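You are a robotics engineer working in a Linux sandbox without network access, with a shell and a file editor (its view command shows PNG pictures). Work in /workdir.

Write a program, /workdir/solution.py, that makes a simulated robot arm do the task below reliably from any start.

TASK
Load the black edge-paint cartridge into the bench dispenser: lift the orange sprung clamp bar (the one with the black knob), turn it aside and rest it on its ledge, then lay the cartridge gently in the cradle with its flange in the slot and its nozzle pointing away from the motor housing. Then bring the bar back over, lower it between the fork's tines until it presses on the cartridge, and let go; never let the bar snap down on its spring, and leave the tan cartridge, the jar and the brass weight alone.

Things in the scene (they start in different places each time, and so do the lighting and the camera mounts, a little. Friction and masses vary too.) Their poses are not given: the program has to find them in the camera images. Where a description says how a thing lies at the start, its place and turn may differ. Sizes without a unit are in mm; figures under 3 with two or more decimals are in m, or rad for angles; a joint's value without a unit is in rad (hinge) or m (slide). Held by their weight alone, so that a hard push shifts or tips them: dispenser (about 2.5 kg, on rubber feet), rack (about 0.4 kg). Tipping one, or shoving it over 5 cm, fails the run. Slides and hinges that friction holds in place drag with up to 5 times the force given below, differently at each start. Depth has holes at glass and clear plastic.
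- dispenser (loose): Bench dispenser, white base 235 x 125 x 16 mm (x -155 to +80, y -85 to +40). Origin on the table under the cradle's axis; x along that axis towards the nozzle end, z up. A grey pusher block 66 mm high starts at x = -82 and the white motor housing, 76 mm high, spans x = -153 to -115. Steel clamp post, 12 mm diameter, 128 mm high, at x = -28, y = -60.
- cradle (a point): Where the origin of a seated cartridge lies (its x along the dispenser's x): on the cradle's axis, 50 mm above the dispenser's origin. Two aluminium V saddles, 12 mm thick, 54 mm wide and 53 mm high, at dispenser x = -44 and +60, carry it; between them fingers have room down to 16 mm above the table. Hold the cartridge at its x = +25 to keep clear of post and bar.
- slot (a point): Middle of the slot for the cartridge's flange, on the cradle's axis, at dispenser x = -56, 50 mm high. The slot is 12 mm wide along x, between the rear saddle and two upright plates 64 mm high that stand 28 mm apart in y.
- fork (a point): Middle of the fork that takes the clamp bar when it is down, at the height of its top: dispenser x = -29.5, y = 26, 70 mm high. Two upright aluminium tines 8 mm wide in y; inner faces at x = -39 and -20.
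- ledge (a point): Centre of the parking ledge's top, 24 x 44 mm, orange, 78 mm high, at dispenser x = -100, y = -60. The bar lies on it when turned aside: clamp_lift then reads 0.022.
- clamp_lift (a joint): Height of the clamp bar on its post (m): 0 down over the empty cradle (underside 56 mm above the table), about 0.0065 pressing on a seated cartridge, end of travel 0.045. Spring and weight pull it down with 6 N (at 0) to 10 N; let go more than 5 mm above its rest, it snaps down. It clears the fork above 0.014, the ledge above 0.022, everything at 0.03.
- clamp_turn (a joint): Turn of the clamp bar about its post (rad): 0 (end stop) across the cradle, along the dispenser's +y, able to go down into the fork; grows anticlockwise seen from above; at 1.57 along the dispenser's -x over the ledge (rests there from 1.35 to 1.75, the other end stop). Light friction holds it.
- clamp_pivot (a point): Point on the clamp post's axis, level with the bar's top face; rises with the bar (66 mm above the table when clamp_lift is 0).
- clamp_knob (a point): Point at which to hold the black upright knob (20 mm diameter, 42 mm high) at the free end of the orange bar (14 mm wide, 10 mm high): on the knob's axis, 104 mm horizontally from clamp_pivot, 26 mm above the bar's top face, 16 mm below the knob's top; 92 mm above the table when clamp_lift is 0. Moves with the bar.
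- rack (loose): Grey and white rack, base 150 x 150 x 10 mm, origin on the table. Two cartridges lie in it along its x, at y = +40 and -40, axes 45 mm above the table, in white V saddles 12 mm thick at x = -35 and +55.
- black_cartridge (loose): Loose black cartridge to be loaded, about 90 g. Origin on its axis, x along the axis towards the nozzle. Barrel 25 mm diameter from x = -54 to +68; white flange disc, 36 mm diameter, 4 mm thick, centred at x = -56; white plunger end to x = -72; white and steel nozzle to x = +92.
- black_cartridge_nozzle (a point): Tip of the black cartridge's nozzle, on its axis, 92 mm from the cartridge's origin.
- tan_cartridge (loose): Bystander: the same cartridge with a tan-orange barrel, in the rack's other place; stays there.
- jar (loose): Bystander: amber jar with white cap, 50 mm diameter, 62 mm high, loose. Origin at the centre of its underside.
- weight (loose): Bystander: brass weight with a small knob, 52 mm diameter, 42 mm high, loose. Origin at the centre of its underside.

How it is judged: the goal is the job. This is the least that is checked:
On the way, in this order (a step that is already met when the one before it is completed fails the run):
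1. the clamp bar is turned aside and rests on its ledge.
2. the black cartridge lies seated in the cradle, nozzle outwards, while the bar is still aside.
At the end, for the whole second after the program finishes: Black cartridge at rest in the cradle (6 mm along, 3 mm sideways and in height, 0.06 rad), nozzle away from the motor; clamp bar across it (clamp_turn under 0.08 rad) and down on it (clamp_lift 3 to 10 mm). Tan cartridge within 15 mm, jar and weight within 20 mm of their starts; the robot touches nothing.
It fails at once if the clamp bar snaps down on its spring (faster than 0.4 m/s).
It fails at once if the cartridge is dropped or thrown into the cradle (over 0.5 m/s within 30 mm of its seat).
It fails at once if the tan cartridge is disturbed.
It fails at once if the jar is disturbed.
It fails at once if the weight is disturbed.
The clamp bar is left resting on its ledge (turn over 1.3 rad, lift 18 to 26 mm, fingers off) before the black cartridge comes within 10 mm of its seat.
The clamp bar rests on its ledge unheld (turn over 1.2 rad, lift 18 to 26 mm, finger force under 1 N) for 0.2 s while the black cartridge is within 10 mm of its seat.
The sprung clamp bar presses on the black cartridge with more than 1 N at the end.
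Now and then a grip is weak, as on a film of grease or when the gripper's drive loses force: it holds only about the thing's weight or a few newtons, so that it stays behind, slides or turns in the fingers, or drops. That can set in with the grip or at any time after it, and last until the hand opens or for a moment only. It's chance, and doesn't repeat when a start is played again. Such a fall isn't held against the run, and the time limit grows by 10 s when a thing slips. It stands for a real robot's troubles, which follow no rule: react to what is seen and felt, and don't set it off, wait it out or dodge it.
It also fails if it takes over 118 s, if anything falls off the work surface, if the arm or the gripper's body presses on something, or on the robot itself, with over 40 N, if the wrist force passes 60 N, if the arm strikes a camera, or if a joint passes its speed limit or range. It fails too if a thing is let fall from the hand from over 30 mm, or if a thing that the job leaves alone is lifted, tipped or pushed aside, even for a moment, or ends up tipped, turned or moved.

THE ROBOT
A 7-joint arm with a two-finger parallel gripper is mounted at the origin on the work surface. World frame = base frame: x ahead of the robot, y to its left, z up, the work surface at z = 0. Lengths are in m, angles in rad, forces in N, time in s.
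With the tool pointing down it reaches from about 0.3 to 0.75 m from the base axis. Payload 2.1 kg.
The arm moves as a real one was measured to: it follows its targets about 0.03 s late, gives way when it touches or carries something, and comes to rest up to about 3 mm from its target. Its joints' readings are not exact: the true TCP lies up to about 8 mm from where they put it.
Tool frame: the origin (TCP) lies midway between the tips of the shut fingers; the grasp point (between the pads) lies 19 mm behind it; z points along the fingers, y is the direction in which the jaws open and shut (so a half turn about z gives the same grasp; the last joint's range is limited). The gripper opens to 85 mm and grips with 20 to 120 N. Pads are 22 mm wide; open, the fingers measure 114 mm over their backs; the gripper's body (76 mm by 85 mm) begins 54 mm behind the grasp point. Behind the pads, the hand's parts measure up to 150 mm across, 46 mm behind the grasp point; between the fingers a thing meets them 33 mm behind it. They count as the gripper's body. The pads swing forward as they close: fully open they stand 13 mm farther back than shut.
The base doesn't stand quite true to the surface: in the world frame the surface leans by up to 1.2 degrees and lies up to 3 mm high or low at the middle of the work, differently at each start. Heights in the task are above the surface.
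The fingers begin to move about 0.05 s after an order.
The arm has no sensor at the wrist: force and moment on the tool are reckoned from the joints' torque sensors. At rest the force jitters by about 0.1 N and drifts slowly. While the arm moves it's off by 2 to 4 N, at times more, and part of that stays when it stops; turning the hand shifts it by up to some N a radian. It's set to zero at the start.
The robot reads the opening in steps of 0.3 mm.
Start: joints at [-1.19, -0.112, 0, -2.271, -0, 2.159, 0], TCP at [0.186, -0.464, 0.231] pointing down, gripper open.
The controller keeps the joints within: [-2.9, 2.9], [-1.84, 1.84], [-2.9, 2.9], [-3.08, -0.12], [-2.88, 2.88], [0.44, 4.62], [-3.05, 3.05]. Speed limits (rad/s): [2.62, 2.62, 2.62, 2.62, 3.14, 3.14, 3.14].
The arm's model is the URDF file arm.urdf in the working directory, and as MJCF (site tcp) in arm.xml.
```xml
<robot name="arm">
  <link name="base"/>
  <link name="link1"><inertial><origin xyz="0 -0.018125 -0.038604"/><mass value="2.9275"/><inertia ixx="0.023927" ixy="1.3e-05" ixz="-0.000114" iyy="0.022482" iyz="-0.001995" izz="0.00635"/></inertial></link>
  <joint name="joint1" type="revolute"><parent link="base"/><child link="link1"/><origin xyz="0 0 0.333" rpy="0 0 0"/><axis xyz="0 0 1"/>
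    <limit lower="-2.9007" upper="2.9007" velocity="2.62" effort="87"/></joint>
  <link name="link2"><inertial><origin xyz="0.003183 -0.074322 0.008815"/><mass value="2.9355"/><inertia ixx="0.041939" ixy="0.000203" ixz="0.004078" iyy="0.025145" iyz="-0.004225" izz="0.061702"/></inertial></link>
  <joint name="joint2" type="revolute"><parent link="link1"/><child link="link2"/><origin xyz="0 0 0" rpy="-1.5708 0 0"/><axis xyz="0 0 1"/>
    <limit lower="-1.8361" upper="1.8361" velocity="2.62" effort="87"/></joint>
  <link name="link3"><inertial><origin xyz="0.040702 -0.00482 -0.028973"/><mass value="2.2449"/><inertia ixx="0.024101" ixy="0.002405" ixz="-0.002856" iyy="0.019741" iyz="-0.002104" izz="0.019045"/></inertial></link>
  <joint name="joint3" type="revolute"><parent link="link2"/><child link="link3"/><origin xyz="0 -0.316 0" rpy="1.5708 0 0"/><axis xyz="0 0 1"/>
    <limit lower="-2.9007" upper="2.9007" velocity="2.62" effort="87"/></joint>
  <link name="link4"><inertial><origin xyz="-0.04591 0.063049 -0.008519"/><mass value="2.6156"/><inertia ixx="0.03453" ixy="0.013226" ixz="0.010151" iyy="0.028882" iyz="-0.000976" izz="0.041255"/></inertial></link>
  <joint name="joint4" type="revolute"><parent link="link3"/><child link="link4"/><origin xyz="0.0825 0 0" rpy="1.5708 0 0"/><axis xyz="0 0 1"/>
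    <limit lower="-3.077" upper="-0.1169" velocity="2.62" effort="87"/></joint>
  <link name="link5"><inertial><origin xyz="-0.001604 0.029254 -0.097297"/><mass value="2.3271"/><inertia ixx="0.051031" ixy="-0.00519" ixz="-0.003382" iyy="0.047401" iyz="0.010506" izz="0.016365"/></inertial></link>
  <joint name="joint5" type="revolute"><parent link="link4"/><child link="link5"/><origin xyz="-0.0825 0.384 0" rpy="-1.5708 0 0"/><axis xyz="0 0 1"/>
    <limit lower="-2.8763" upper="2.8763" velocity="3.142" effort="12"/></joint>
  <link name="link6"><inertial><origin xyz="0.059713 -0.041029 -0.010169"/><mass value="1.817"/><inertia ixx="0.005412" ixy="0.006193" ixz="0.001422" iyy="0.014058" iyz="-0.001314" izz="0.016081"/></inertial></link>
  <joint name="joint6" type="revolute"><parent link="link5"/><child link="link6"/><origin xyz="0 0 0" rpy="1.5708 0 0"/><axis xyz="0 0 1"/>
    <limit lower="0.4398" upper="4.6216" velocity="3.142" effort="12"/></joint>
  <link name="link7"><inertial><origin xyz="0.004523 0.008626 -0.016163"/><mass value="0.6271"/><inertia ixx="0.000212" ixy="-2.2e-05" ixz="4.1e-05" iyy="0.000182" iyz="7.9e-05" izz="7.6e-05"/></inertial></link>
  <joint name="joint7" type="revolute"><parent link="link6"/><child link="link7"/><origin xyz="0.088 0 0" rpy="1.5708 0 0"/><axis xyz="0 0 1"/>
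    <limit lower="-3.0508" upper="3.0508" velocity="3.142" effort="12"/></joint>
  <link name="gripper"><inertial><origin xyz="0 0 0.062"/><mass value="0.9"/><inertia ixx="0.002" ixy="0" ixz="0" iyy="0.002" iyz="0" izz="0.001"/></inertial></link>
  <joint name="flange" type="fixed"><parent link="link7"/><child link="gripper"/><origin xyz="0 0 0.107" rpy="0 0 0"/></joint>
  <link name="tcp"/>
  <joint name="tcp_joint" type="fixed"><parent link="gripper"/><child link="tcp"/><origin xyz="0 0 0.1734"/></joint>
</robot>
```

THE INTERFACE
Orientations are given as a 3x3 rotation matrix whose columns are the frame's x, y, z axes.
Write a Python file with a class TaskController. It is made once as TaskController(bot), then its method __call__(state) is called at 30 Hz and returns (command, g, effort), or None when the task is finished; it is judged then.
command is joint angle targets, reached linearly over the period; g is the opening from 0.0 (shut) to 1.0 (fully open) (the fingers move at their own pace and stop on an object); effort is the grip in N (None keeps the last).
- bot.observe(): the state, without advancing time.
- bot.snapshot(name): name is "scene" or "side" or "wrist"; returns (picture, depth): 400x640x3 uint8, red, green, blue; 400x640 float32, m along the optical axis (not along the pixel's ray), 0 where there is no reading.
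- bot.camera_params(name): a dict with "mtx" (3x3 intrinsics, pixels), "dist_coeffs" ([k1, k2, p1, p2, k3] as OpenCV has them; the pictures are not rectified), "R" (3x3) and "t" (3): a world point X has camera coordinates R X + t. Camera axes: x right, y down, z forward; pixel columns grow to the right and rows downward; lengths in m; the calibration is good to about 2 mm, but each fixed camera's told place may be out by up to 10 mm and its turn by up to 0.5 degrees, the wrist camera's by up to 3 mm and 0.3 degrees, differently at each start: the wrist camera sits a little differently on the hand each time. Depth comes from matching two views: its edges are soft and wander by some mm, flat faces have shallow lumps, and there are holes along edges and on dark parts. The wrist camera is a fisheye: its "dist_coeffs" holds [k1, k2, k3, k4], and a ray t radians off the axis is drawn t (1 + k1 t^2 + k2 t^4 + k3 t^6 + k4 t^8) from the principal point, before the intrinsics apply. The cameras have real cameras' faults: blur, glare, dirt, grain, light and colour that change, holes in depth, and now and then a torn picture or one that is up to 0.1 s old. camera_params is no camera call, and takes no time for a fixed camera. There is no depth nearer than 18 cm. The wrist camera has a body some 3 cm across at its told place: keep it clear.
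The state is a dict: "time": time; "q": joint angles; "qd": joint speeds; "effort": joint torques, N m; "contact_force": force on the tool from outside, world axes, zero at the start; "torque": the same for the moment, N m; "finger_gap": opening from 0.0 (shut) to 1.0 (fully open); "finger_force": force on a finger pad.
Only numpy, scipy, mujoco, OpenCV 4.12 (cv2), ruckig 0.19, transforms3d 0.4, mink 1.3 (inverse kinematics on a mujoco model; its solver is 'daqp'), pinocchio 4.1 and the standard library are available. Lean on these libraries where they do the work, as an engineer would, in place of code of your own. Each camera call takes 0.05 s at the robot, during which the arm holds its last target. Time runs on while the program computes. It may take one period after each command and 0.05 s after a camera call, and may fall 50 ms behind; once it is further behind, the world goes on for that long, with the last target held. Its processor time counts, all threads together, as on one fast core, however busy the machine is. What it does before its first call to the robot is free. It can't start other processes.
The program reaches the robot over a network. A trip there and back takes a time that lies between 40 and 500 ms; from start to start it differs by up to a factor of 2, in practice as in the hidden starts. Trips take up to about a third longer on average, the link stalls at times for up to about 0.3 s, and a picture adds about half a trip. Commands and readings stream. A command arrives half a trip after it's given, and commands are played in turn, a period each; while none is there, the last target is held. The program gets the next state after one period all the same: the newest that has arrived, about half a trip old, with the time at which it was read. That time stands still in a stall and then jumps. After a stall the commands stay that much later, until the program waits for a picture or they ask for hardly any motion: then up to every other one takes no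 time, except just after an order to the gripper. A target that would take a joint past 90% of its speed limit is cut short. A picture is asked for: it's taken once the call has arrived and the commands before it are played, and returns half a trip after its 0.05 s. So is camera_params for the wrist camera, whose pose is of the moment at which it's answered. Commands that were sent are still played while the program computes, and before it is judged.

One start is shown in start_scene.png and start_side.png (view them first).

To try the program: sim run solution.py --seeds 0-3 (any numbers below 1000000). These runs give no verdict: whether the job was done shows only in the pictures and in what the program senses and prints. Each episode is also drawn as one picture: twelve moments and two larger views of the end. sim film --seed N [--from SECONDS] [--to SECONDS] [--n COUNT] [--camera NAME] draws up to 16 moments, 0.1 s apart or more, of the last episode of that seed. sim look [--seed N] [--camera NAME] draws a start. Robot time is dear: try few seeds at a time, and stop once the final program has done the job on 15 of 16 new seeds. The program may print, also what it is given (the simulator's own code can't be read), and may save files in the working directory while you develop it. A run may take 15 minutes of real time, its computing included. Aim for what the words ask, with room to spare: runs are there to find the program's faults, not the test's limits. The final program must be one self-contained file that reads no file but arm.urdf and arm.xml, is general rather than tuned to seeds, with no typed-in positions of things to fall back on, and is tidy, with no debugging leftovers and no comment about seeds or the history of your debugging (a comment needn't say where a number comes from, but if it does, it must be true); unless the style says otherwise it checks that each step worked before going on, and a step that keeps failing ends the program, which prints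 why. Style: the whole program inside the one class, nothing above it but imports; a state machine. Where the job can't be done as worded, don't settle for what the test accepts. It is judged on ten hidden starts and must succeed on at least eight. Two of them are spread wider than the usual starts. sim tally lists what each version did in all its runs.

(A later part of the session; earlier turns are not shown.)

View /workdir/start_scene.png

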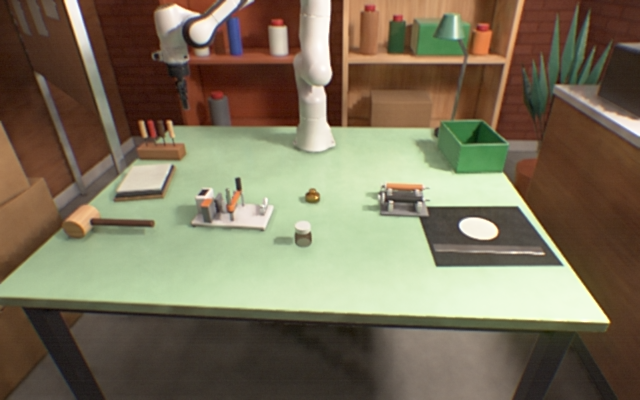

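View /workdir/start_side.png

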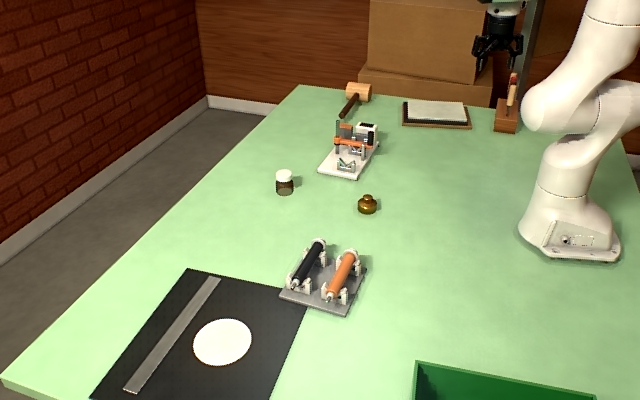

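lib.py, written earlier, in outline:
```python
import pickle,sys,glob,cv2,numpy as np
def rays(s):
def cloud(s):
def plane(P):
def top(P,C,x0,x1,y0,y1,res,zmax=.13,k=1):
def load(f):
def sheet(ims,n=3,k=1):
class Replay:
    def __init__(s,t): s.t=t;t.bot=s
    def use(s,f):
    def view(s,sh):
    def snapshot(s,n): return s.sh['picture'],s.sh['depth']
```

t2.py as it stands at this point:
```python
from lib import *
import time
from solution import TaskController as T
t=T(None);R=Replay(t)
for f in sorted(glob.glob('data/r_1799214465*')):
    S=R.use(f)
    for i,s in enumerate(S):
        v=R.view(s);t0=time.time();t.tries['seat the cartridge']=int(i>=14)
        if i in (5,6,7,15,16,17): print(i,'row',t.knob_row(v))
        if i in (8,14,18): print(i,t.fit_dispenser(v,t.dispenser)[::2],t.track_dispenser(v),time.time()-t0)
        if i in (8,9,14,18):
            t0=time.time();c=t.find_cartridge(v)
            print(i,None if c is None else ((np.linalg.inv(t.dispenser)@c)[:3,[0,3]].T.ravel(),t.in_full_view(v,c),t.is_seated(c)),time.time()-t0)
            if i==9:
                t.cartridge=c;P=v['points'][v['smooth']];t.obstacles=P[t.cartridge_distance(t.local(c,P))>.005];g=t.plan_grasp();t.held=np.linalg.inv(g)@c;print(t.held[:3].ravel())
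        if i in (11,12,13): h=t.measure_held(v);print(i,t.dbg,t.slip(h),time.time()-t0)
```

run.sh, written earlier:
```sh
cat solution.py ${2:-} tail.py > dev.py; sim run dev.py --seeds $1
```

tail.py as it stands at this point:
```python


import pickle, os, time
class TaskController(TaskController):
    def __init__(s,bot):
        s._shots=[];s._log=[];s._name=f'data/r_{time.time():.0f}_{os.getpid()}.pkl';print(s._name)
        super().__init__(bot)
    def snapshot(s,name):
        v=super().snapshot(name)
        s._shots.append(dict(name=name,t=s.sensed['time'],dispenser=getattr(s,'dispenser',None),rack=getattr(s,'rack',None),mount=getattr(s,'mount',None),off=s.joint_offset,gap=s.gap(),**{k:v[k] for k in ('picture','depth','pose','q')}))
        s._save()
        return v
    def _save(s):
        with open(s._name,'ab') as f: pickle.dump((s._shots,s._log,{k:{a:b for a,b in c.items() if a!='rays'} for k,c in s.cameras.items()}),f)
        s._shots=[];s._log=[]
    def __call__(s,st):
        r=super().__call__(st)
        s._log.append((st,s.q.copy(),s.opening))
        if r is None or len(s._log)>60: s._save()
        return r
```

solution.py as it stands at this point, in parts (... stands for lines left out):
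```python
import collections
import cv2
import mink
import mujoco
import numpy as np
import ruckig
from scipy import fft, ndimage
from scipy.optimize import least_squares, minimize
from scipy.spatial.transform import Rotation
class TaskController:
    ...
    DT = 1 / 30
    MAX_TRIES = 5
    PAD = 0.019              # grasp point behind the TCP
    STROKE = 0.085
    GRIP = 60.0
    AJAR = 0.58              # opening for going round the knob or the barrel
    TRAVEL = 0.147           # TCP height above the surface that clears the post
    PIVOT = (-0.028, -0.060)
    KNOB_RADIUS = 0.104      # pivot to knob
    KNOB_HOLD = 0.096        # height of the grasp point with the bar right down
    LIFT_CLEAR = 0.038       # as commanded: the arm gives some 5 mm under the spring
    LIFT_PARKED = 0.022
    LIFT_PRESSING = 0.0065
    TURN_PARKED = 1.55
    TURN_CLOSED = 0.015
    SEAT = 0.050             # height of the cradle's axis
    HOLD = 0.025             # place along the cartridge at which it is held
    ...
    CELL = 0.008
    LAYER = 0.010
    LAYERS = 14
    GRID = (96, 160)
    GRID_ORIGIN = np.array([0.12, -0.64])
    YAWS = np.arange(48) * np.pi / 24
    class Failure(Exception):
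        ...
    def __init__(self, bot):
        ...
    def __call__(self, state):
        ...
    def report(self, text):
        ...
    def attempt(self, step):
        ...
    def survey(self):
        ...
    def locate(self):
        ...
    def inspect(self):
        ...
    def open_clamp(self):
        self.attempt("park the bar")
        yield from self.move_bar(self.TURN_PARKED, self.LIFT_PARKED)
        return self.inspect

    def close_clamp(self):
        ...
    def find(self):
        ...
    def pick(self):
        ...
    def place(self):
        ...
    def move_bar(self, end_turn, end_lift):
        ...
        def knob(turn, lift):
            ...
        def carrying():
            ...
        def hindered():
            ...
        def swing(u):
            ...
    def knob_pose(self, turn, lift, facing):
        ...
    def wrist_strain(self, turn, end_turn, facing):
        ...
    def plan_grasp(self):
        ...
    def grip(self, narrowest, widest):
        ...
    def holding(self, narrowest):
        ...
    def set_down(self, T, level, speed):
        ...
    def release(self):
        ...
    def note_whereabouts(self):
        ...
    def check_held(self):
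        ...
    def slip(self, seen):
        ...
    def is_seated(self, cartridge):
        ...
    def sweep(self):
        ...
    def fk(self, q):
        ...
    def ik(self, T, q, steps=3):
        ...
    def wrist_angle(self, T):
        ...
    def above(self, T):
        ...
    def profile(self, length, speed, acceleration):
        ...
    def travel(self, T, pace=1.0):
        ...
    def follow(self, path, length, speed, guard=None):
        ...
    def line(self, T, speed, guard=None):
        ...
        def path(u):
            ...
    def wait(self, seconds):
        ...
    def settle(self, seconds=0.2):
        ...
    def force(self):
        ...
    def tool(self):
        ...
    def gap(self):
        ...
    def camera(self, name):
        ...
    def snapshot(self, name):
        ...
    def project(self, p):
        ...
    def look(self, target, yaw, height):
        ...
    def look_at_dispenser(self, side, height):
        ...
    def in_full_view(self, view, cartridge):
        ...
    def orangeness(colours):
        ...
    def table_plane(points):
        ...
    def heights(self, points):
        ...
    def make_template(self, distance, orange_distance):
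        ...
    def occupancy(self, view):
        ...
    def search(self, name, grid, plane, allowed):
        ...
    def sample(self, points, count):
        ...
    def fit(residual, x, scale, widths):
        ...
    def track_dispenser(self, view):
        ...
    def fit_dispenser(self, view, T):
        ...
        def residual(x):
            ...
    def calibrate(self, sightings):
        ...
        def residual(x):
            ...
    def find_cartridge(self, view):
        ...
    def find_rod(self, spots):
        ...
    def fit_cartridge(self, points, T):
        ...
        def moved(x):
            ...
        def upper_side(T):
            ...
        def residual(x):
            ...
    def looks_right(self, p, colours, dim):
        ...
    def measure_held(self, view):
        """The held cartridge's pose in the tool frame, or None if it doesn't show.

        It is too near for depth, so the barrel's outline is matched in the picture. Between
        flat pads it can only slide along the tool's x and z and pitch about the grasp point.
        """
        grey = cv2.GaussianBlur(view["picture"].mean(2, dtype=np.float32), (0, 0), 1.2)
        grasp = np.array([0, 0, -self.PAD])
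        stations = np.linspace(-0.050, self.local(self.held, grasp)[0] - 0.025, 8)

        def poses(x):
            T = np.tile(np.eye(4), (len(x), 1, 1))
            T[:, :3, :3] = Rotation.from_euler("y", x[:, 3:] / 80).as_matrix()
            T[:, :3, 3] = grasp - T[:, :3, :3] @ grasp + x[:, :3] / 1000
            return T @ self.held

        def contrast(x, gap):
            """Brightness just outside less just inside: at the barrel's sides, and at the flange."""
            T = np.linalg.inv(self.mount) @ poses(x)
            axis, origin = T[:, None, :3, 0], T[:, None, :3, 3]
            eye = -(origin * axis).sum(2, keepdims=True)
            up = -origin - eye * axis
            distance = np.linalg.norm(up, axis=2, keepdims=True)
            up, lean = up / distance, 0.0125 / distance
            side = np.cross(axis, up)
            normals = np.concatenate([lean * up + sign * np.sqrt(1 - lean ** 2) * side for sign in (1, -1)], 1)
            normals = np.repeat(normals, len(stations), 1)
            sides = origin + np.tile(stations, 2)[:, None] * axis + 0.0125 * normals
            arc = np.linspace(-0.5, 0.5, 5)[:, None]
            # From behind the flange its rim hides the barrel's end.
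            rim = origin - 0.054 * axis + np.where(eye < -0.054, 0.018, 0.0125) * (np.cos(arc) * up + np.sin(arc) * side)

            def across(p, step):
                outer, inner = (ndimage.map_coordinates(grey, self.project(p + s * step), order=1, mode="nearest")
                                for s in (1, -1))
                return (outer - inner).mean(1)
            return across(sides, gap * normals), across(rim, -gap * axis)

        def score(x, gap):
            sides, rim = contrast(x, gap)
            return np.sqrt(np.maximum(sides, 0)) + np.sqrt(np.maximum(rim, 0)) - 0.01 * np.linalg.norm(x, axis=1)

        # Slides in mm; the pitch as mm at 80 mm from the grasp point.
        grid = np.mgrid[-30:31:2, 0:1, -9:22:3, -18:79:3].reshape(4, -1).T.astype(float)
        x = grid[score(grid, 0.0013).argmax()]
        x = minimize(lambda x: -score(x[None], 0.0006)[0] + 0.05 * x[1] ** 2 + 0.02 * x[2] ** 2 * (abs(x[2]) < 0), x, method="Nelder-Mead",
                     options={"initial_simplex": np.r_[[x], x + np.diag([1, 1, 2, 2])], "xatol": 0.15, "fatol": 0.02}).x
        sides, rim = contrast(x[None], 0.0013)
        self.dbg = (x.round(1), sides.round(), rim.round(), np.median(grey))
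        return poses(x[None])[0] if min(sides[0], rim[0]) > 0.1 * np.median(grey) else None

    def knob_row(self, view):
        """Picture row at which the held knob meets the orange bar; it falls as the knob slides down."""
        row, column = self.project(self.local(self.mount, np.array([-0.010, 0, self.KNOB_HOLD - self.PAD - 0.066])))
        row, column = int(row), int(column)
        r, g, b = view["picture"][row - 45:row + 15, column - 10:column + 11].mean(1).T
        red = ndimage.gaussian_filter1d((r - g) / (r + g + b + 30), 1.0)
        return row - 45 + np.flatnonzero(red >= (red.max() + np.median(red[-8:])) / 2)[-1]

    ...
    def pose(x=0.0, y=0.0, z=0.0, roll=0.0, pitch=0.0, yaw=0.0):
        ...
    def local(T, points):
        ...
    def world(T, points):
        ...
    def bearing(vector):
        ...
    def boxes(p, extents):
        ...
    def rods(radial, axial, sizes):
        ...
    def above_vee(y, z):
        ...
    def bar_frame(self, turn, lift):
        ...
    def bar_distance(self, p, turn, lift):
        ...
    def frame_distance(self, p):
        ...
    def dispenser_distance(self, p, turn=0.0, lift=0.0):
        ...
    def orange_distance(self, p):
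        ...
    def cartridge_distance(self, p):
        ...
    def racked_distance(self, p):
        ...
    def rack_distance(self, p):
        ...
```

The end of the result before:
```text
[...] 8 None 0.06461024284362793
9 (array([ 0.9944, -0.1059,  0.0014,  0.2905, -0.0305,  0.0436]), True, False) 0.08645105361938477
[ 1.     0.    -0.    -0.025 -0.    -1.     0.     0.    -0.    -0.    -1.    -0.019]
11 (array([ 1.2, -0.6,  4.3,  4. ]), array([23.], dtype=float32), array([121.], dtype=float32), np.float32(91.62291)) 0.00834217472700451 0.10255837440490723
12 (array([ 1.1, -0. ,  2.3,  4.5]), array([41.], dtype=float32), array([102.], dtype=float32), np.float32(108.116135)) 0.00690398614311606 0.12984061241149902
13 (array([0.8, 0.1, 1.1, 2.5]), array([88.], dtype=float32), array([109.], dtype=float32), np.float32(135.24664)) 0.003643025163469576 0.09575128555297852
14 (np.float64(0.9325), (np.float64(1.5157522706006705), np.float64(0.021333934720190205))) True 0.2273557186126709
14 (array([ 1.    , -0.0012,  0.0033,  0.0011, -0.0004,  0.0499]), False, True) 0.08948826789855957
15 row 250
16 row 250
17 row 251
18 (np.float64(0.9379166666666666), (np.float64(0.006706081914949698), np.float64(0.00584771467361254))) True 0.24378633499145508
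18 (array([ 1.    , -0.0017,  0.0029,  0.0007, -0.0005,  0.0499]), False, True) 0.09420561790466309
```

```bash
cd /workdir; cat > t3.py <<'E'
from lib import *
from solution import TaskController as T
t=T(None);R=Replay(t);ims=[]
for f in sorted(glob.glob('data/r_1799214465*')):
    S=R.use(f);t.held=t.pose(-.025+.001,0,-.019,roll=np.pi)
    for i in (11,12,13):
        v=R.view(S[i]);im=np.clip(v['picture']*1.6,0,255).astype('uint8');im=cv2.resize(im[0:200,290:470],None,fx=3.5,fy=3.5,interpolation=cv2.INTER_CUBIC)
        for x,r in [(-.054,.0125),(-.03,.0125),(-.01,.0125),(-.058,.018)]:
            a=np.linspace(0,6.28,40);p=t.local(t.mount,t.world(t.held,np.c_[a*0+x,r*np.cos(a),r*np.sin(a)]));rr,cc=t.project(p)
            for y,c in zip(rr,cc): cv2.circle(im,(int((c-290+.5)*3.5),int((y+.5)*3.5)),1,(255,0,0),-1)
        ims.append(im)
sheet(ims)
E
python t3.py
```

View /workdir/pics/m.png

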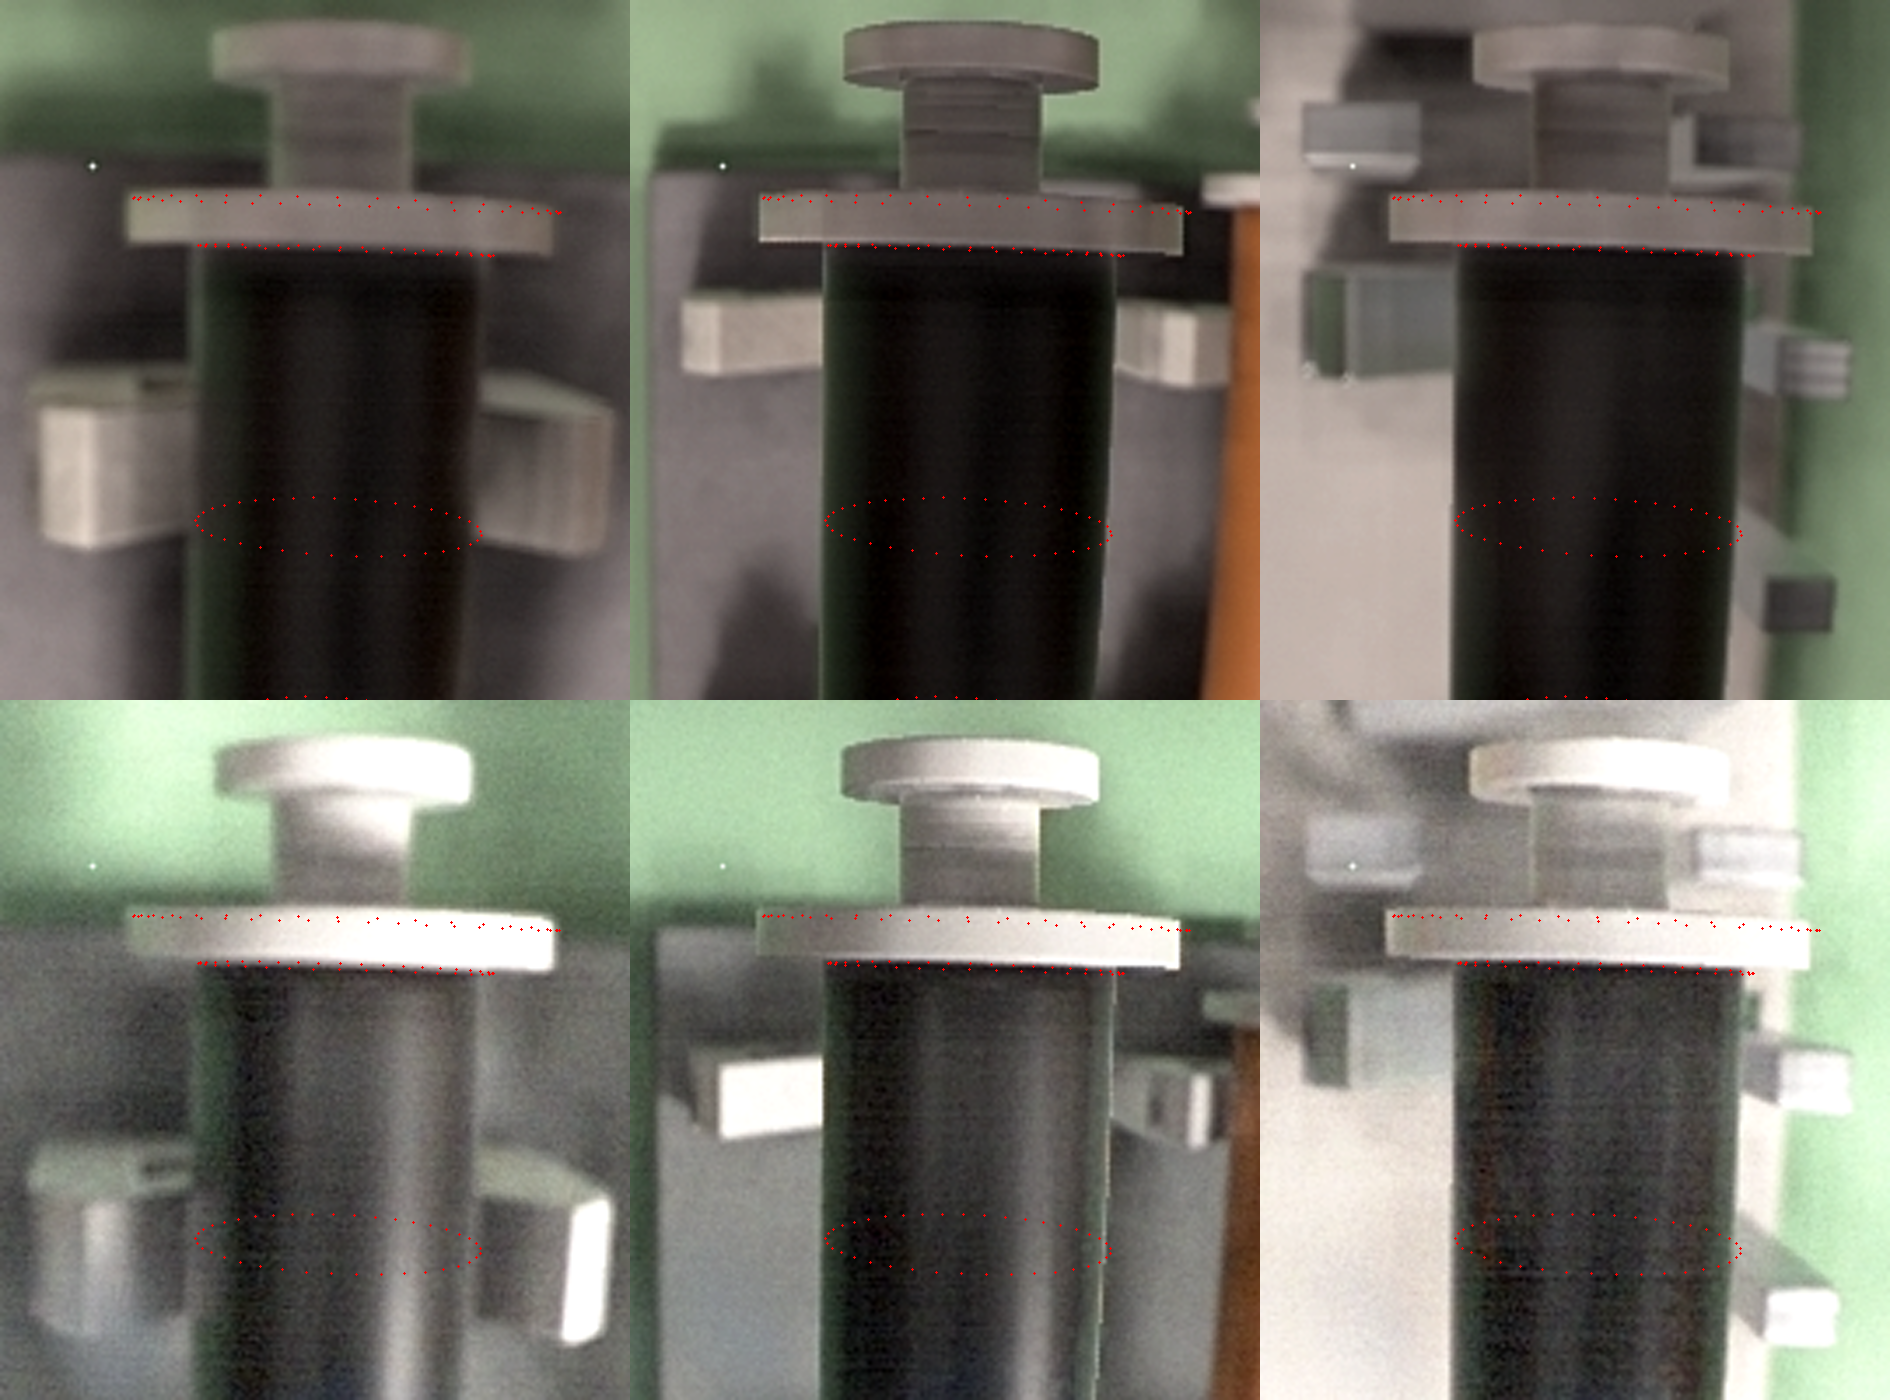

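```bash
cd /workdir; python - <<'E'
s=open('solution.py').read()
a=s.index("        stations = np.linspace(-0.050");b=s.index("    def knob_row")
s=s[:a]+'''        # Places along the axis, and the radii there: plunger, flange, then the barrel up to the fingers.
        along = np.r_[-0.070, -0.057, -0.055, np.linspace(-0.050, self.local(self.held, grasp)[0] - 0.025, 7)]
        along, radius = np.tile(along, 2)[:, None], np.tile([0.011, 0.018, 0.018] + [0.0123] * 7, 2)[:, None]
        hand = np.repeat([1, -1], len(along) // 2)[:, None]
        barrel = along[:, 0] > -0.054
        arc = np.linspace(-0.5, 0.5, 5)[:, None]

        def poses(x):
            T = np.tile(np.eye(4), (len(x), 1, 1))
            T[:, :3, :3] = Rotation.from_euler("y", x[:, 3:] / 80).as_matrix()
            T[:, :3, 3] = grasp - T[:, :3, :3] @ grasp + x[:, :3] / 1000
            return T @ self.held

        def across(p, step):
            outer, inner = (ndimage.map_coordinates(grey, self.project(p + s * step), order=1, mode="nearest")
                            for s in (1, -1))
            return outer - inner

        def contrasts(x, gap):
            """Steps in brightness at the barrel's sides, at its end, and at the white parts' sides."""
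            T = np.linalg.inv(self.mount) @ poses(x)
            axis, origin = T[:, None, :3, 0], T[:, None, :3, 3]
            eye = -(origin * axis).sum(2, keepdims=True)
            up = -origin - eye * axis
            distance = np.linalg.norm(up, axis=2, keepdims=True)
            up, lean = up / distance, radius / distance
            side = np.cross(axis, up)
            normals = lean * up + hand * np.sqrt(1 - lean ** 2) * side
            sides = across(origin + along * axis + radius * normals, gap * normals)
            # Seen from behind the flange, its rim hides the barrel's end.
            rim = np.where(eye < -0.054, 0.018, 0.0125) * (np.cos(arc) * up + np.sin(arc) * side)
            end = across(origin - 0.054 * axis + rim, -gap * axis)
            return np.array([sides[:, barrel].mean(1), end.mean(1), abs(sides[:, ~barrel]).mean(1)])

        def score(x, gap):
            steps = np.sqrt(np.maximum(contrasts(x, gap), 0)).sum(0)
            return steps - 0.02 * np.linalg.norm(x, axis=1) - 0.2 * x[:, 1] ** 2

        # Slides in mm; the pitch as mm at 80 mm from the grasp point.
        grid = np.mgrid[-30:31:2, 0:1, -9:22:3, -18:79:3].reshape(4, -1).T.astype(float)
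        x = grid[score(grid, 0.0013).argmax()]
        x = minimize(lambda x: -score(x[None], 0.0006)[0], x, method="Nelder-Mead", options={
            "initial_simplex": np.r_[[x], x + np.diag([1, 1, 2, 2])], "xatol": 0.15, "fatol": 0.02}).x
        self.dbg = (x.round(1), contrasts(x[None], 0.0013).round().ravel(), np.median(grey))
        if contrasts(x[None], 0.0013)[:2].min() < 0.1 * np.median(grey):
            return None
        return poses(x[None])[0]

'''+s[b:]
open('solution.py','w').write(s)
E
OMP_NUM_THREADS=1 python t2.py | grep -E "^1[123]"
cat > dbg.py <<'E'


class TaskController(TaskController):
    def measure_held(s,v):
        r=super().measure_held(v); s.report(f"held {s.dbg} {r is not None} gap {s.gap()*1e3:.1f} ff {s.sensed['finger_force']:.0f}"); return r
    def knob_row(s,v):
        r=super().knob_row(v); s.report(f"row {r} F {s.force().round(1)} gap {s.gap()*1e3:.1f} ff {s.sensed['finger_force']:.0f}"); return r
    def set_down(s,T,level,speed):
        r=yield from super().set_down(T,level,speed); s.report(f"down {r} over {s.force()[2]-level:.1f} cmd {(s.fk(s.q)-T)[2,3]*1e3:.1f} err {((s.tool()-T)[:3,3]*1e3).round(1)}"); return r
    def track_dispenser(s,v):
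        o=s.dispenser;r=super().track_dispenser(v);d=s.local(o,s.dispenser[:3,3])*1e3
        if s.tries['park the bar']==0 and not hasattr(s,'_p'): s._p=1;s.report(f"disp {s.dispenser[:3,3].round(3)} yaw {s.bearing(s.dispenser[:3,0]):.2f} rack {s.last_seen.round(2)}")
        elif abs(d).max()>1 and s.tries['park the bar']: s.report(f"moved {d.round(1)}")
        return r
    def find_cartridge(s,v):
        r=super().find_cartridge(v)
        if r is None: s.report('no cart')
        else:
            L=np.linalg.inv(s.dispenser)@r;p=s.local(r,v['points']);b=(abs(np.hypot(p[:,1],p[:,2])-.0125)<.002)&(abs(p[:,0])<.05);c=np.median(v['colours'][b],0)
            s.report(f"cart {(L[:3,3]*1e3).round(1)} ax {L[:3,0].round(3)} n {b.sum()} dark {c.mean()/np.median(v['picture']):.2f} or {s.orangeness(c):.2f}")
        return r
E
bash run.sh 0-3 dbg.py
```

```text
11 (array([ 0.5,  0.1,  3.1, -0.7]), array([14., 60., 29.], dtype=float32), np.float32(86.49229)) 0.002398946263210733 0.13451504707336426
12 (array([ 1.1,  0.4, -1.1,  2.2]), array([46., 52., 39.], dtype=float32), np.float32(101.505844)) 0.0015473381020881252 0.1179189682006836
13 (array([0.9, 0.4, 0.2, 0.8]), array([58., 63., 30.], dtype=float32), np.float32(97.268524)) 0.0014129823805651461 0.11114192008972168
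11 (array([-0.2,  0.1,  5.1, -3.1]), array([ 20., 115.,  69.], dtype=float32), np.float32(91.62291)) 0.002081318978096564 0.10566139221191406
12 (array([0.4, 0.4, 1.3, 0.1]), array([41., 98., 56.], dtype=float32), np.float32(108.116135)) 0.0015200982254774161 0.10135626792907715
13 (array([ 0.7,  0.5, -0.8,  1.8]), array([ 88., 109.,  40.], dtype=float32), np.float32(135.24664)) 0.0013009628536725425 0.1151115894317627
seed 0: stopped at 0.62 s: the program stopped with an error, or used up its computing time (0.62 s)
  peaks (forces smoothed over 0.04 s; joint_speed as a share of its limit): {'wrist_N': 0.08, 'joint_speed': 0.0}
  printed:
    Traceback (most recent call last):
      File "/workdir/dev.py", line 968, in __call__
        r=super().__call__(st)
      File "/workdir/dev.py", line 96, in __call__
        next(self.state)
        ~~~~^^^^^^^^^^^^
      File "/workdir/dev.py", line 120, in survey
        grid = sum(self.occupancy(self.snapshot(name)) for name in ("scene", "side"))
      File "/workdir/dev.py", line 120, in <genexpr>
        grid = sum(self.occupancy(self.snapshot(name)) for name in ("scene", "side"))
                                  ~~~~~~~~~~~~~^^^^^^
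      File "/workdir/dev.py", line 961, in snapshot
        s._shots.append(dict(name=name,t=s.sensed['time'],dispenser=getattr(s,'dispenser',None),rack=getattr(s,'rack',None),mount=getattr(s,'mount',None),off=s.joint_offset,gap=s.gap(),**{k:v[k] for k in ('picture','depth','pose','q')}))
                                                                                                                                                                                              ~^^^
    KeyError: 'depth'
    data/r_1799215042_9352.pkl
seed 1: stopped at 0.50 s: the program stopped with an error, or used up its computing time (0.5 s)
  peaks (forces smoothed over 0.04 s; joint_speed as a share of its limit): {'wrist_N': 0.11, 'joint_speed': 0.0}
  printed:
    Traceback (most recent call last):
      File "/workdir/dev.py", line 968, in __call__
        r=super().__call__(st)
      File "/workdir/dev.py", line 96, in __call__
        next(self.state)
        ~~~~^^^^^^^^^^^^
      File "/workdir/dev.py", line 120, in survey
        grid = sum(self.occupancy(self.snapshot(name)) for name in ("scene", "side"))
      File "/workdir/dev.py", line 120, in <genexpr>
        grid = sum(self.occupancy(self.snapshot(name)) for name in ("scene", "side"))
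                                  ~~~~~~~~~~~~~^^^^^^
      File "/workdir/dev.py", line 961, in snapshot
        s._shots.append(dict(name=name,t=s.sensed['time'],dispenser=getattr(s,'dispenser',None),rack=getattr(s,'rack',None),mount=getattr(s,'mount',None),off=s.joint_offset,gap=s.gap(),**{k:v[k] for k in ('picture','depth','pose','q')}))
                                                                                                                                                                                              ~^^^
    KeyError: 'depth'
    data/r_1799215042_9351.pkl
seed 2: stopped at 0.45 s: the program stopped with an error, or used up its computing time (0.45 s)
  peaks (forces smoothed over 0.04 s; joint_speed as a share of its limit): {'wrist_N': 0.1, 'joint_speed': 0.0}
  printed:
    Traceback (most recent call last):
      File "/workdir/dev.py", line 968, in __call__
        r=super().__call__(st)
      File "/workdir/dev.py", line 96, in __call__
        next(self.state)
        ~~~~^^^^^^^^^^^^
      File "/workdir/dev.py", line 120, in survey
        grid = sum(self.occupancy(self.snapshot(name)) for name in ("scene", "side"))
      File "/workdir/dev.py", line 120, in <genexpr>
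        grid = sum(self.occupancy(self.snapshot(name)) for name in ("scene", "side"))
                                  ~~~~~~~~~~~~~^^^^^^
      File "/workdir/dev.py", line 961, in snapshot
        s._shots.append(dict(name=name,t=s.sensed['time'],dispenser=getattr(s,'dispenser',None),rack=getattr(s,'rack',None),mount=getattr(s,'mount',None),off=s.joint_offset,gap=s.gap(),**{k:v[k] for k in ('picture','depth','pose','q')}))
                                                                                                                                                                                              ~^^^
    KeyError: 'depth'
    data/r_1799215042_9348.pkl
seed 3: stopped at 0.80 s: the program stopped with an error, or used up its computing time (0.8 s)
  peaks (forces smoothed over 0.04 s; joint_speed as a share of its limit): {'wrist_N': 0.12, 'joint_speed': 0.0}
  printed:
    Traceback (most recent call last):
      File "/workdir/dev.py", line 968, in __call__
        r=super().__call__(st)
      File "/workdir/dev.py", line 96, in __call__
        next(self.state)
        ~~~~^^^^^^^^^^^^
      File "/workdir/dev.py", line 120, in survey
        grid = sum(self.occupancy(self.snapshot(name)) for name in ("scene", "side"))
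      File "/workdir/dev.py", line 120, in <genexpr>
        grid = sum(self.occupancy(self.snapshot(name)) for name in ("scene", "side"))
                                  ~~~~~~~~~~~~~^^^^^^
      File "/workdir/dev.py", line 961, in snapshot
        s._shots.append(dict(name=name,t=s.sensed['time'],dispenser=getattr(s,'dispenser',None),rack=getattr(s,'rack',None),mount=getattr(s,'mount',None),off=s.joint_offset,gap=s.gap(),**{k:v[k] for k in ('picture','depth','pose','q')}))
                                                                                                                                                                                              ~^^^
    KeyError: 'depth'
    data/r_1799215042_9350.pkl
seed 0 drawn, picture: /workdir/pics/film_10_0.png
seed 1 drawn, picture: /workdir/pics/film_10_1.png
seed 3 drawn, picture: /workdir/pics/film_10_3.png
4 run
```

```bash
cd /workdir; rm data/r_1799215042*; python - <<'E'
s=open('tail.py').read()
s=s.replace("        super().__init__(bot)","""        class B:
            observe=staticmethod(bot.observe);camera_params=staticmethod(bot.camera_params)
            def snapshot(_,n):
                r=bot.snapshot(n);s._d=r[1];return r
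        super().__init__(B())""").replace("('picture','depth','pose','q')","('picture','pose','q')").replace("gap=s.gap(),","gap=s.gap(),depth=s._d,held=s.held,bar=s.bar,")
open('tail.py','w').write(s)
E
bash run.sh 0-3 dbg.py
```

```text
seed 0: ran (53.76 s, 1.18 s of it while the program computed)
  peaks (forces smoothed over 0.04 s; joint_speed as a share of its limit): {'wrist_N': 10.49, 'joint_speed': 0.63}
  printed:
    data/r_1799215058_10823.pkl
       3.2 s  disp [ 0.502 -0.139  0.007] yaw 1.11 rack [0.47 0.33 0.04]
      10.7 s  row 255 F [-4.1 -1.8 -1. ] gap 18.4 ff 59
      12.5 s  row 254 F [ -0.6  -2.3 -10.5] gap 18.4 ff 59
      17.0 s  down True over 6.3 cmd -2.0 err [-1.5 -0.6  0. ]
      20.1 s  bar at 1.534 rad, 21.7 mm; cartridge not seated
      22.4 s  cart [431.1 199.5  45.1] ax [0.688 0.726 0.011] n 5266 dark 0.38 or 0.06
      27.9 s  held (array([ 0.6, -0.1, -1.9,  2.1]), array([ 62., 109.,  52.], dtype=float32), np.float32(159.2814)) True gap 23.1 ff 59
      31.4 s  held (array([-0.6, -0.1,  1.4, -3.2]), array([107., 116.,  16.], dtype=float32), np.float32(173.00002)) True gap 23.1 ff 59
      33.1 s  held (array([ 0.4, -0. ,  0.5, -1.5]), array([102., 117.,  29.], dtype=float32), np.float32(174.00003)) True gap 23.1 ff 59
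      35.7 s  down True over 1.6 cmd -2.0 err [-0.5 -0.8 -0.8]
      38.8 s  cart [ 0.9  0.2 50. ] ax [ 1.    -0.     0.002] n 5374 dark 0.40 or 0.05
      38.8 s  bar at 1.537 rad, 21.7 mm; cartridge seated
      42.0 s  row 254 F [-6.8 -7.2 -0.9] gap 18.4 ff 59
      43.3 s  row 253 F [-4.5 -8.4 -9.6] gap 18.4 ff 59
      48.5 s  down True over 3.7 cmd -2.0 err [-0.6 -0.8 -1.8]
      52.2 s  cart [ 0.8 -0.2 49.9] ax [1.    0.003 0.   ] n 4282 dark 0.38 or 0.04
      52.2 s  bar at 0.007 rad, 6.1 mm; cartridge seated
      52.2 s  done
seed 1: ran (60.6 s, 1.34 s of it while the program computed)
  peaks (forces smoothed over 0.04 s; joint_speed as a share of its limit): {'wrist_N': 10.12, 'joint_speed': 0.65}
  printed:
    data/r_1799215058_10824.pkl
       2.9 s  disp [ 0.53  -0.172  0.009] yaw 1.85 rack [0.56 0.29 0.04]
      10.1 s  row 250 F [0.9 5.5 0.5] gap 18.4 ff 59
      11.8 s  row 249 F [ 5.   5.  -9.6] gap 18.0 ff 59
      16.2 s  down True over 4.1 cmd -2.0 err [-1.5 -0.4 -0.3]
      19.4 s  bar at 1.532 rad, 21.5 mm; cartridge not seated
      21.8 s  cart [ 450.  -121.1   44.6] ax [ 0.975 -0.223  0.005] n 5298 dark 0.37 or 0.02
      26.6 s  no proper grip on the cartridge
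      30.3 s  cart [ 450.2 -120.4   44.3] ax [ 0.976 -0.219  0.006] n 4354 dark 0.35 or 0.02
      35.4 s  held (array([-0.4,  0. ,  1.1,  0.2]), array([ 25., 104.,  60.], dtype=float32), np.float32(73.412186)) True gap 23.1 ff 59
      38.8 s  held (array([-0.1,  0. ,  0.1,  1.1]), array([49., 85., 25.], dtype=float32), np.float32(85.09799)) True gap 23.1 ff 59
      40.4 s  held (array([ 0. ,  0. , -0.4,  1.4]), array([66., 91., 28.], dtype=float32), np.float32(84.041565)) True gap 23.1 ff 59
      42.9 s  down True over 3.0 cmd -2.0 err [-0.7  0.3 -0.8]
      46.0 s  cart [ 1.5 -0.5 50. ] ax [ 1.    -0.003 -0.001] n 4584 dark 0.30 or 0.03
      46.0 s  bar at 1.531 rad, 21.5 mm; cartridge seated
      49.3 s  row 251 F [-2.1  6.8  1. ] gap 18.4 ff 59
      50.5 s  row 250 F [-2.5  6.1 -7.8] gap 18.4 ff 59
      55.5 s  down True over 1.2 cmd -2.0 err [ 0.5 -0.  -1.7]
      59.1 s  cart [ 1.4 -0.4 49.9] ax [1.    0.002 0.004] n 3715 dark 0.31 or 0.02
      59.1 s  bar at 0.007 rad, 6.0 mm; cartridge seated
      59.1 s  done
seed 2: ran (51.49 s, 1.27 s of it while the program computed)
  peaks (forces smoothed over 0.04 s; joint_speed as a share of its limit): {'wrist_N': 10.5, 'joint_speed': 0.63}
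  printed:
    data/r_1799215058_10825.pkl
       3.0 s  disp [ 0.606 -0.096  0.004] yaw 1.16 rack [0.49 0.35 0.04]
      10.3 s  row 254 F [-0.2 -0.6 -0.2] gap 18.4 ff 59
      12.0 s  row 253 F [ 2.8 -1.5 -9.5] gap 18.4 ff 59
      16.4 s  down True over 6.3 cmd -2.0 err [-0.7 -0.4  0.1]
      19.4 s  bar at 1.541 rad, 21.6 mm; cartridge not seated
      21.5 s  cart [366.4 248.4  45. ] ax [0.952 0.307 0.007] n 5105 dark 0.36 or 0.05
      26.6 s  held (array([ 1.3, -0.2,  0.2,  0.6]), array([31., 65., 29.], dtype=float32), np.float32(108.795845)) True gap 23.1 ff 59
      29.8 s  held (array([-0. ,  0.2,  1.4, -4.3]), array([79., 78., 12.], dtype=float32), np.float32(132.66751)) True gap 23.1 ff 59
      31.4 s  held (array([ 1.1,  0.2, -0.8,  0. ]), array([81., 72., 16.], dtype=float32), np.float32(135.87686)) True gap 23.1 ff 59
      34.0 s  down True over 3.9 cmd -2.0 err [-0.3 -0.6 -0.9]
      37.0 s  cart [ 1.   0.1 50. ] ax [ 1.    -0.004  0.004] n 5423 dark 0.39 or 0.01
      37.0 s  bar at 1.534 rad, 21.5 mm; cartridge seated
      40.1 s  row 254 F [-1.4  1.1 -1.4] gap 18.4 ff 59
      41.3 s  row 254 F [  0.    1.8 -10.1] gap 18.4 ff 59
      46.3 s  down True over 3.6 cmd -2.0 err [-0.6 -0.1 -1.7]
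      50.0 s  cart [ 0.6 -0.2 50. ] ax [ 1.    -0.005  0.002] n 4292 dark 0.42 or -0.01
      50.0 s  bar at 0.008 rad, 6.1 mm; cartridge seated
      50.0 s  done
seed 3: ran (54.53 s, 1.19 s of it while the program computed)
  peaks (forces smoothed over 0.04 s; joint_speed as a share of its limit): {'wrist_N': 10.34, 'joint_speed': 0.64}
  printed:
    data/r_1799215058_10829.pkl
       3.8 s  disp [ 0.547 -0.034  0.004] yaw 1.55 rack [0.56 0.21 0.04]
      11.7 s  row 249 F [-2.  -0.3 -2.4] gap 18.4 ff 59
      13.5 s  row 248 F [  1.7  -0.6 -11.7] gap 18.0 ff 59
      18.1 s  down True over 7.4 cmd -2.0 err [-1.  -0.6  0.1]
      21.2 s  bar at 1.537 rad, 21.5 mm; cartridge not seated
      23.4 s  cart [208.3 -34.3  43.9] ax [ 0.746 -0.666 -0.002] n 4849 dark 0.30 or 0.04
      28.5 s  held (array([ 0.9,  0.1, -0.4,  0.4]), array([ 54., 120.,  56.], dtype=float32), np.float32(93.611534)) True gap 23.1 ff 59
      31.6 s  held (array([ 0.8,  0.2, -0.4,  0.2]), array([81., 76., 30.], dtype=float32), np.float32(120.11574)) True gap 23.1 ff 59
      33.3 s  held (array([-0.1,  0.2, -0.1, -0.2]), array([81., 78., 31.], dtype=float32), np.float32(123.26254)) True gap 23.1 ff 59
      36.0 s  down True over 3.3 cmd -2.0 err [-0.5 -0.7 -1. ]
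      39.1 s  cart [ 1.2  0.4 50. ] ax [1.    0.003 0.002] n 4565 dark 0.27 or 0.06
      39.1 s  bar at 1.538 rad, 21.6 mm; cartridge seated
      42.5 s  row 252 F [-1.8 -2.5 -1.7] gap 18.4 ff 59
      43.9 s  row 251 F [ -0.6  -2.8 -10.4] gap 18.4 ff 59
      49.1 s  down True over 4.2 cmd -2.0 err [-1.3 -0.2 -1.9]
      53.0 s  cart [ 1.2 -0.2 50. ] ax [ 1.    -0.002  0.003] n 3821 dark 0.24 or 0.08
      53.0 s  bar at -0.000 rad, 6.0 mm; cartridge seated
      53.0 s  done
seed 0 drawn, picture: /workdir/pics/film_14_0.png
seed 1 drawn, picture: /workdir/pics/film_14_1.png
seed 2 drawn, picture: /workdir/pics/film_14_2.png
seed 3 drawn, picture: /workdir/pics/film_14_3.png
4 run
rm: cannot remove 'data/r_1799215042*': No such file or directory
```

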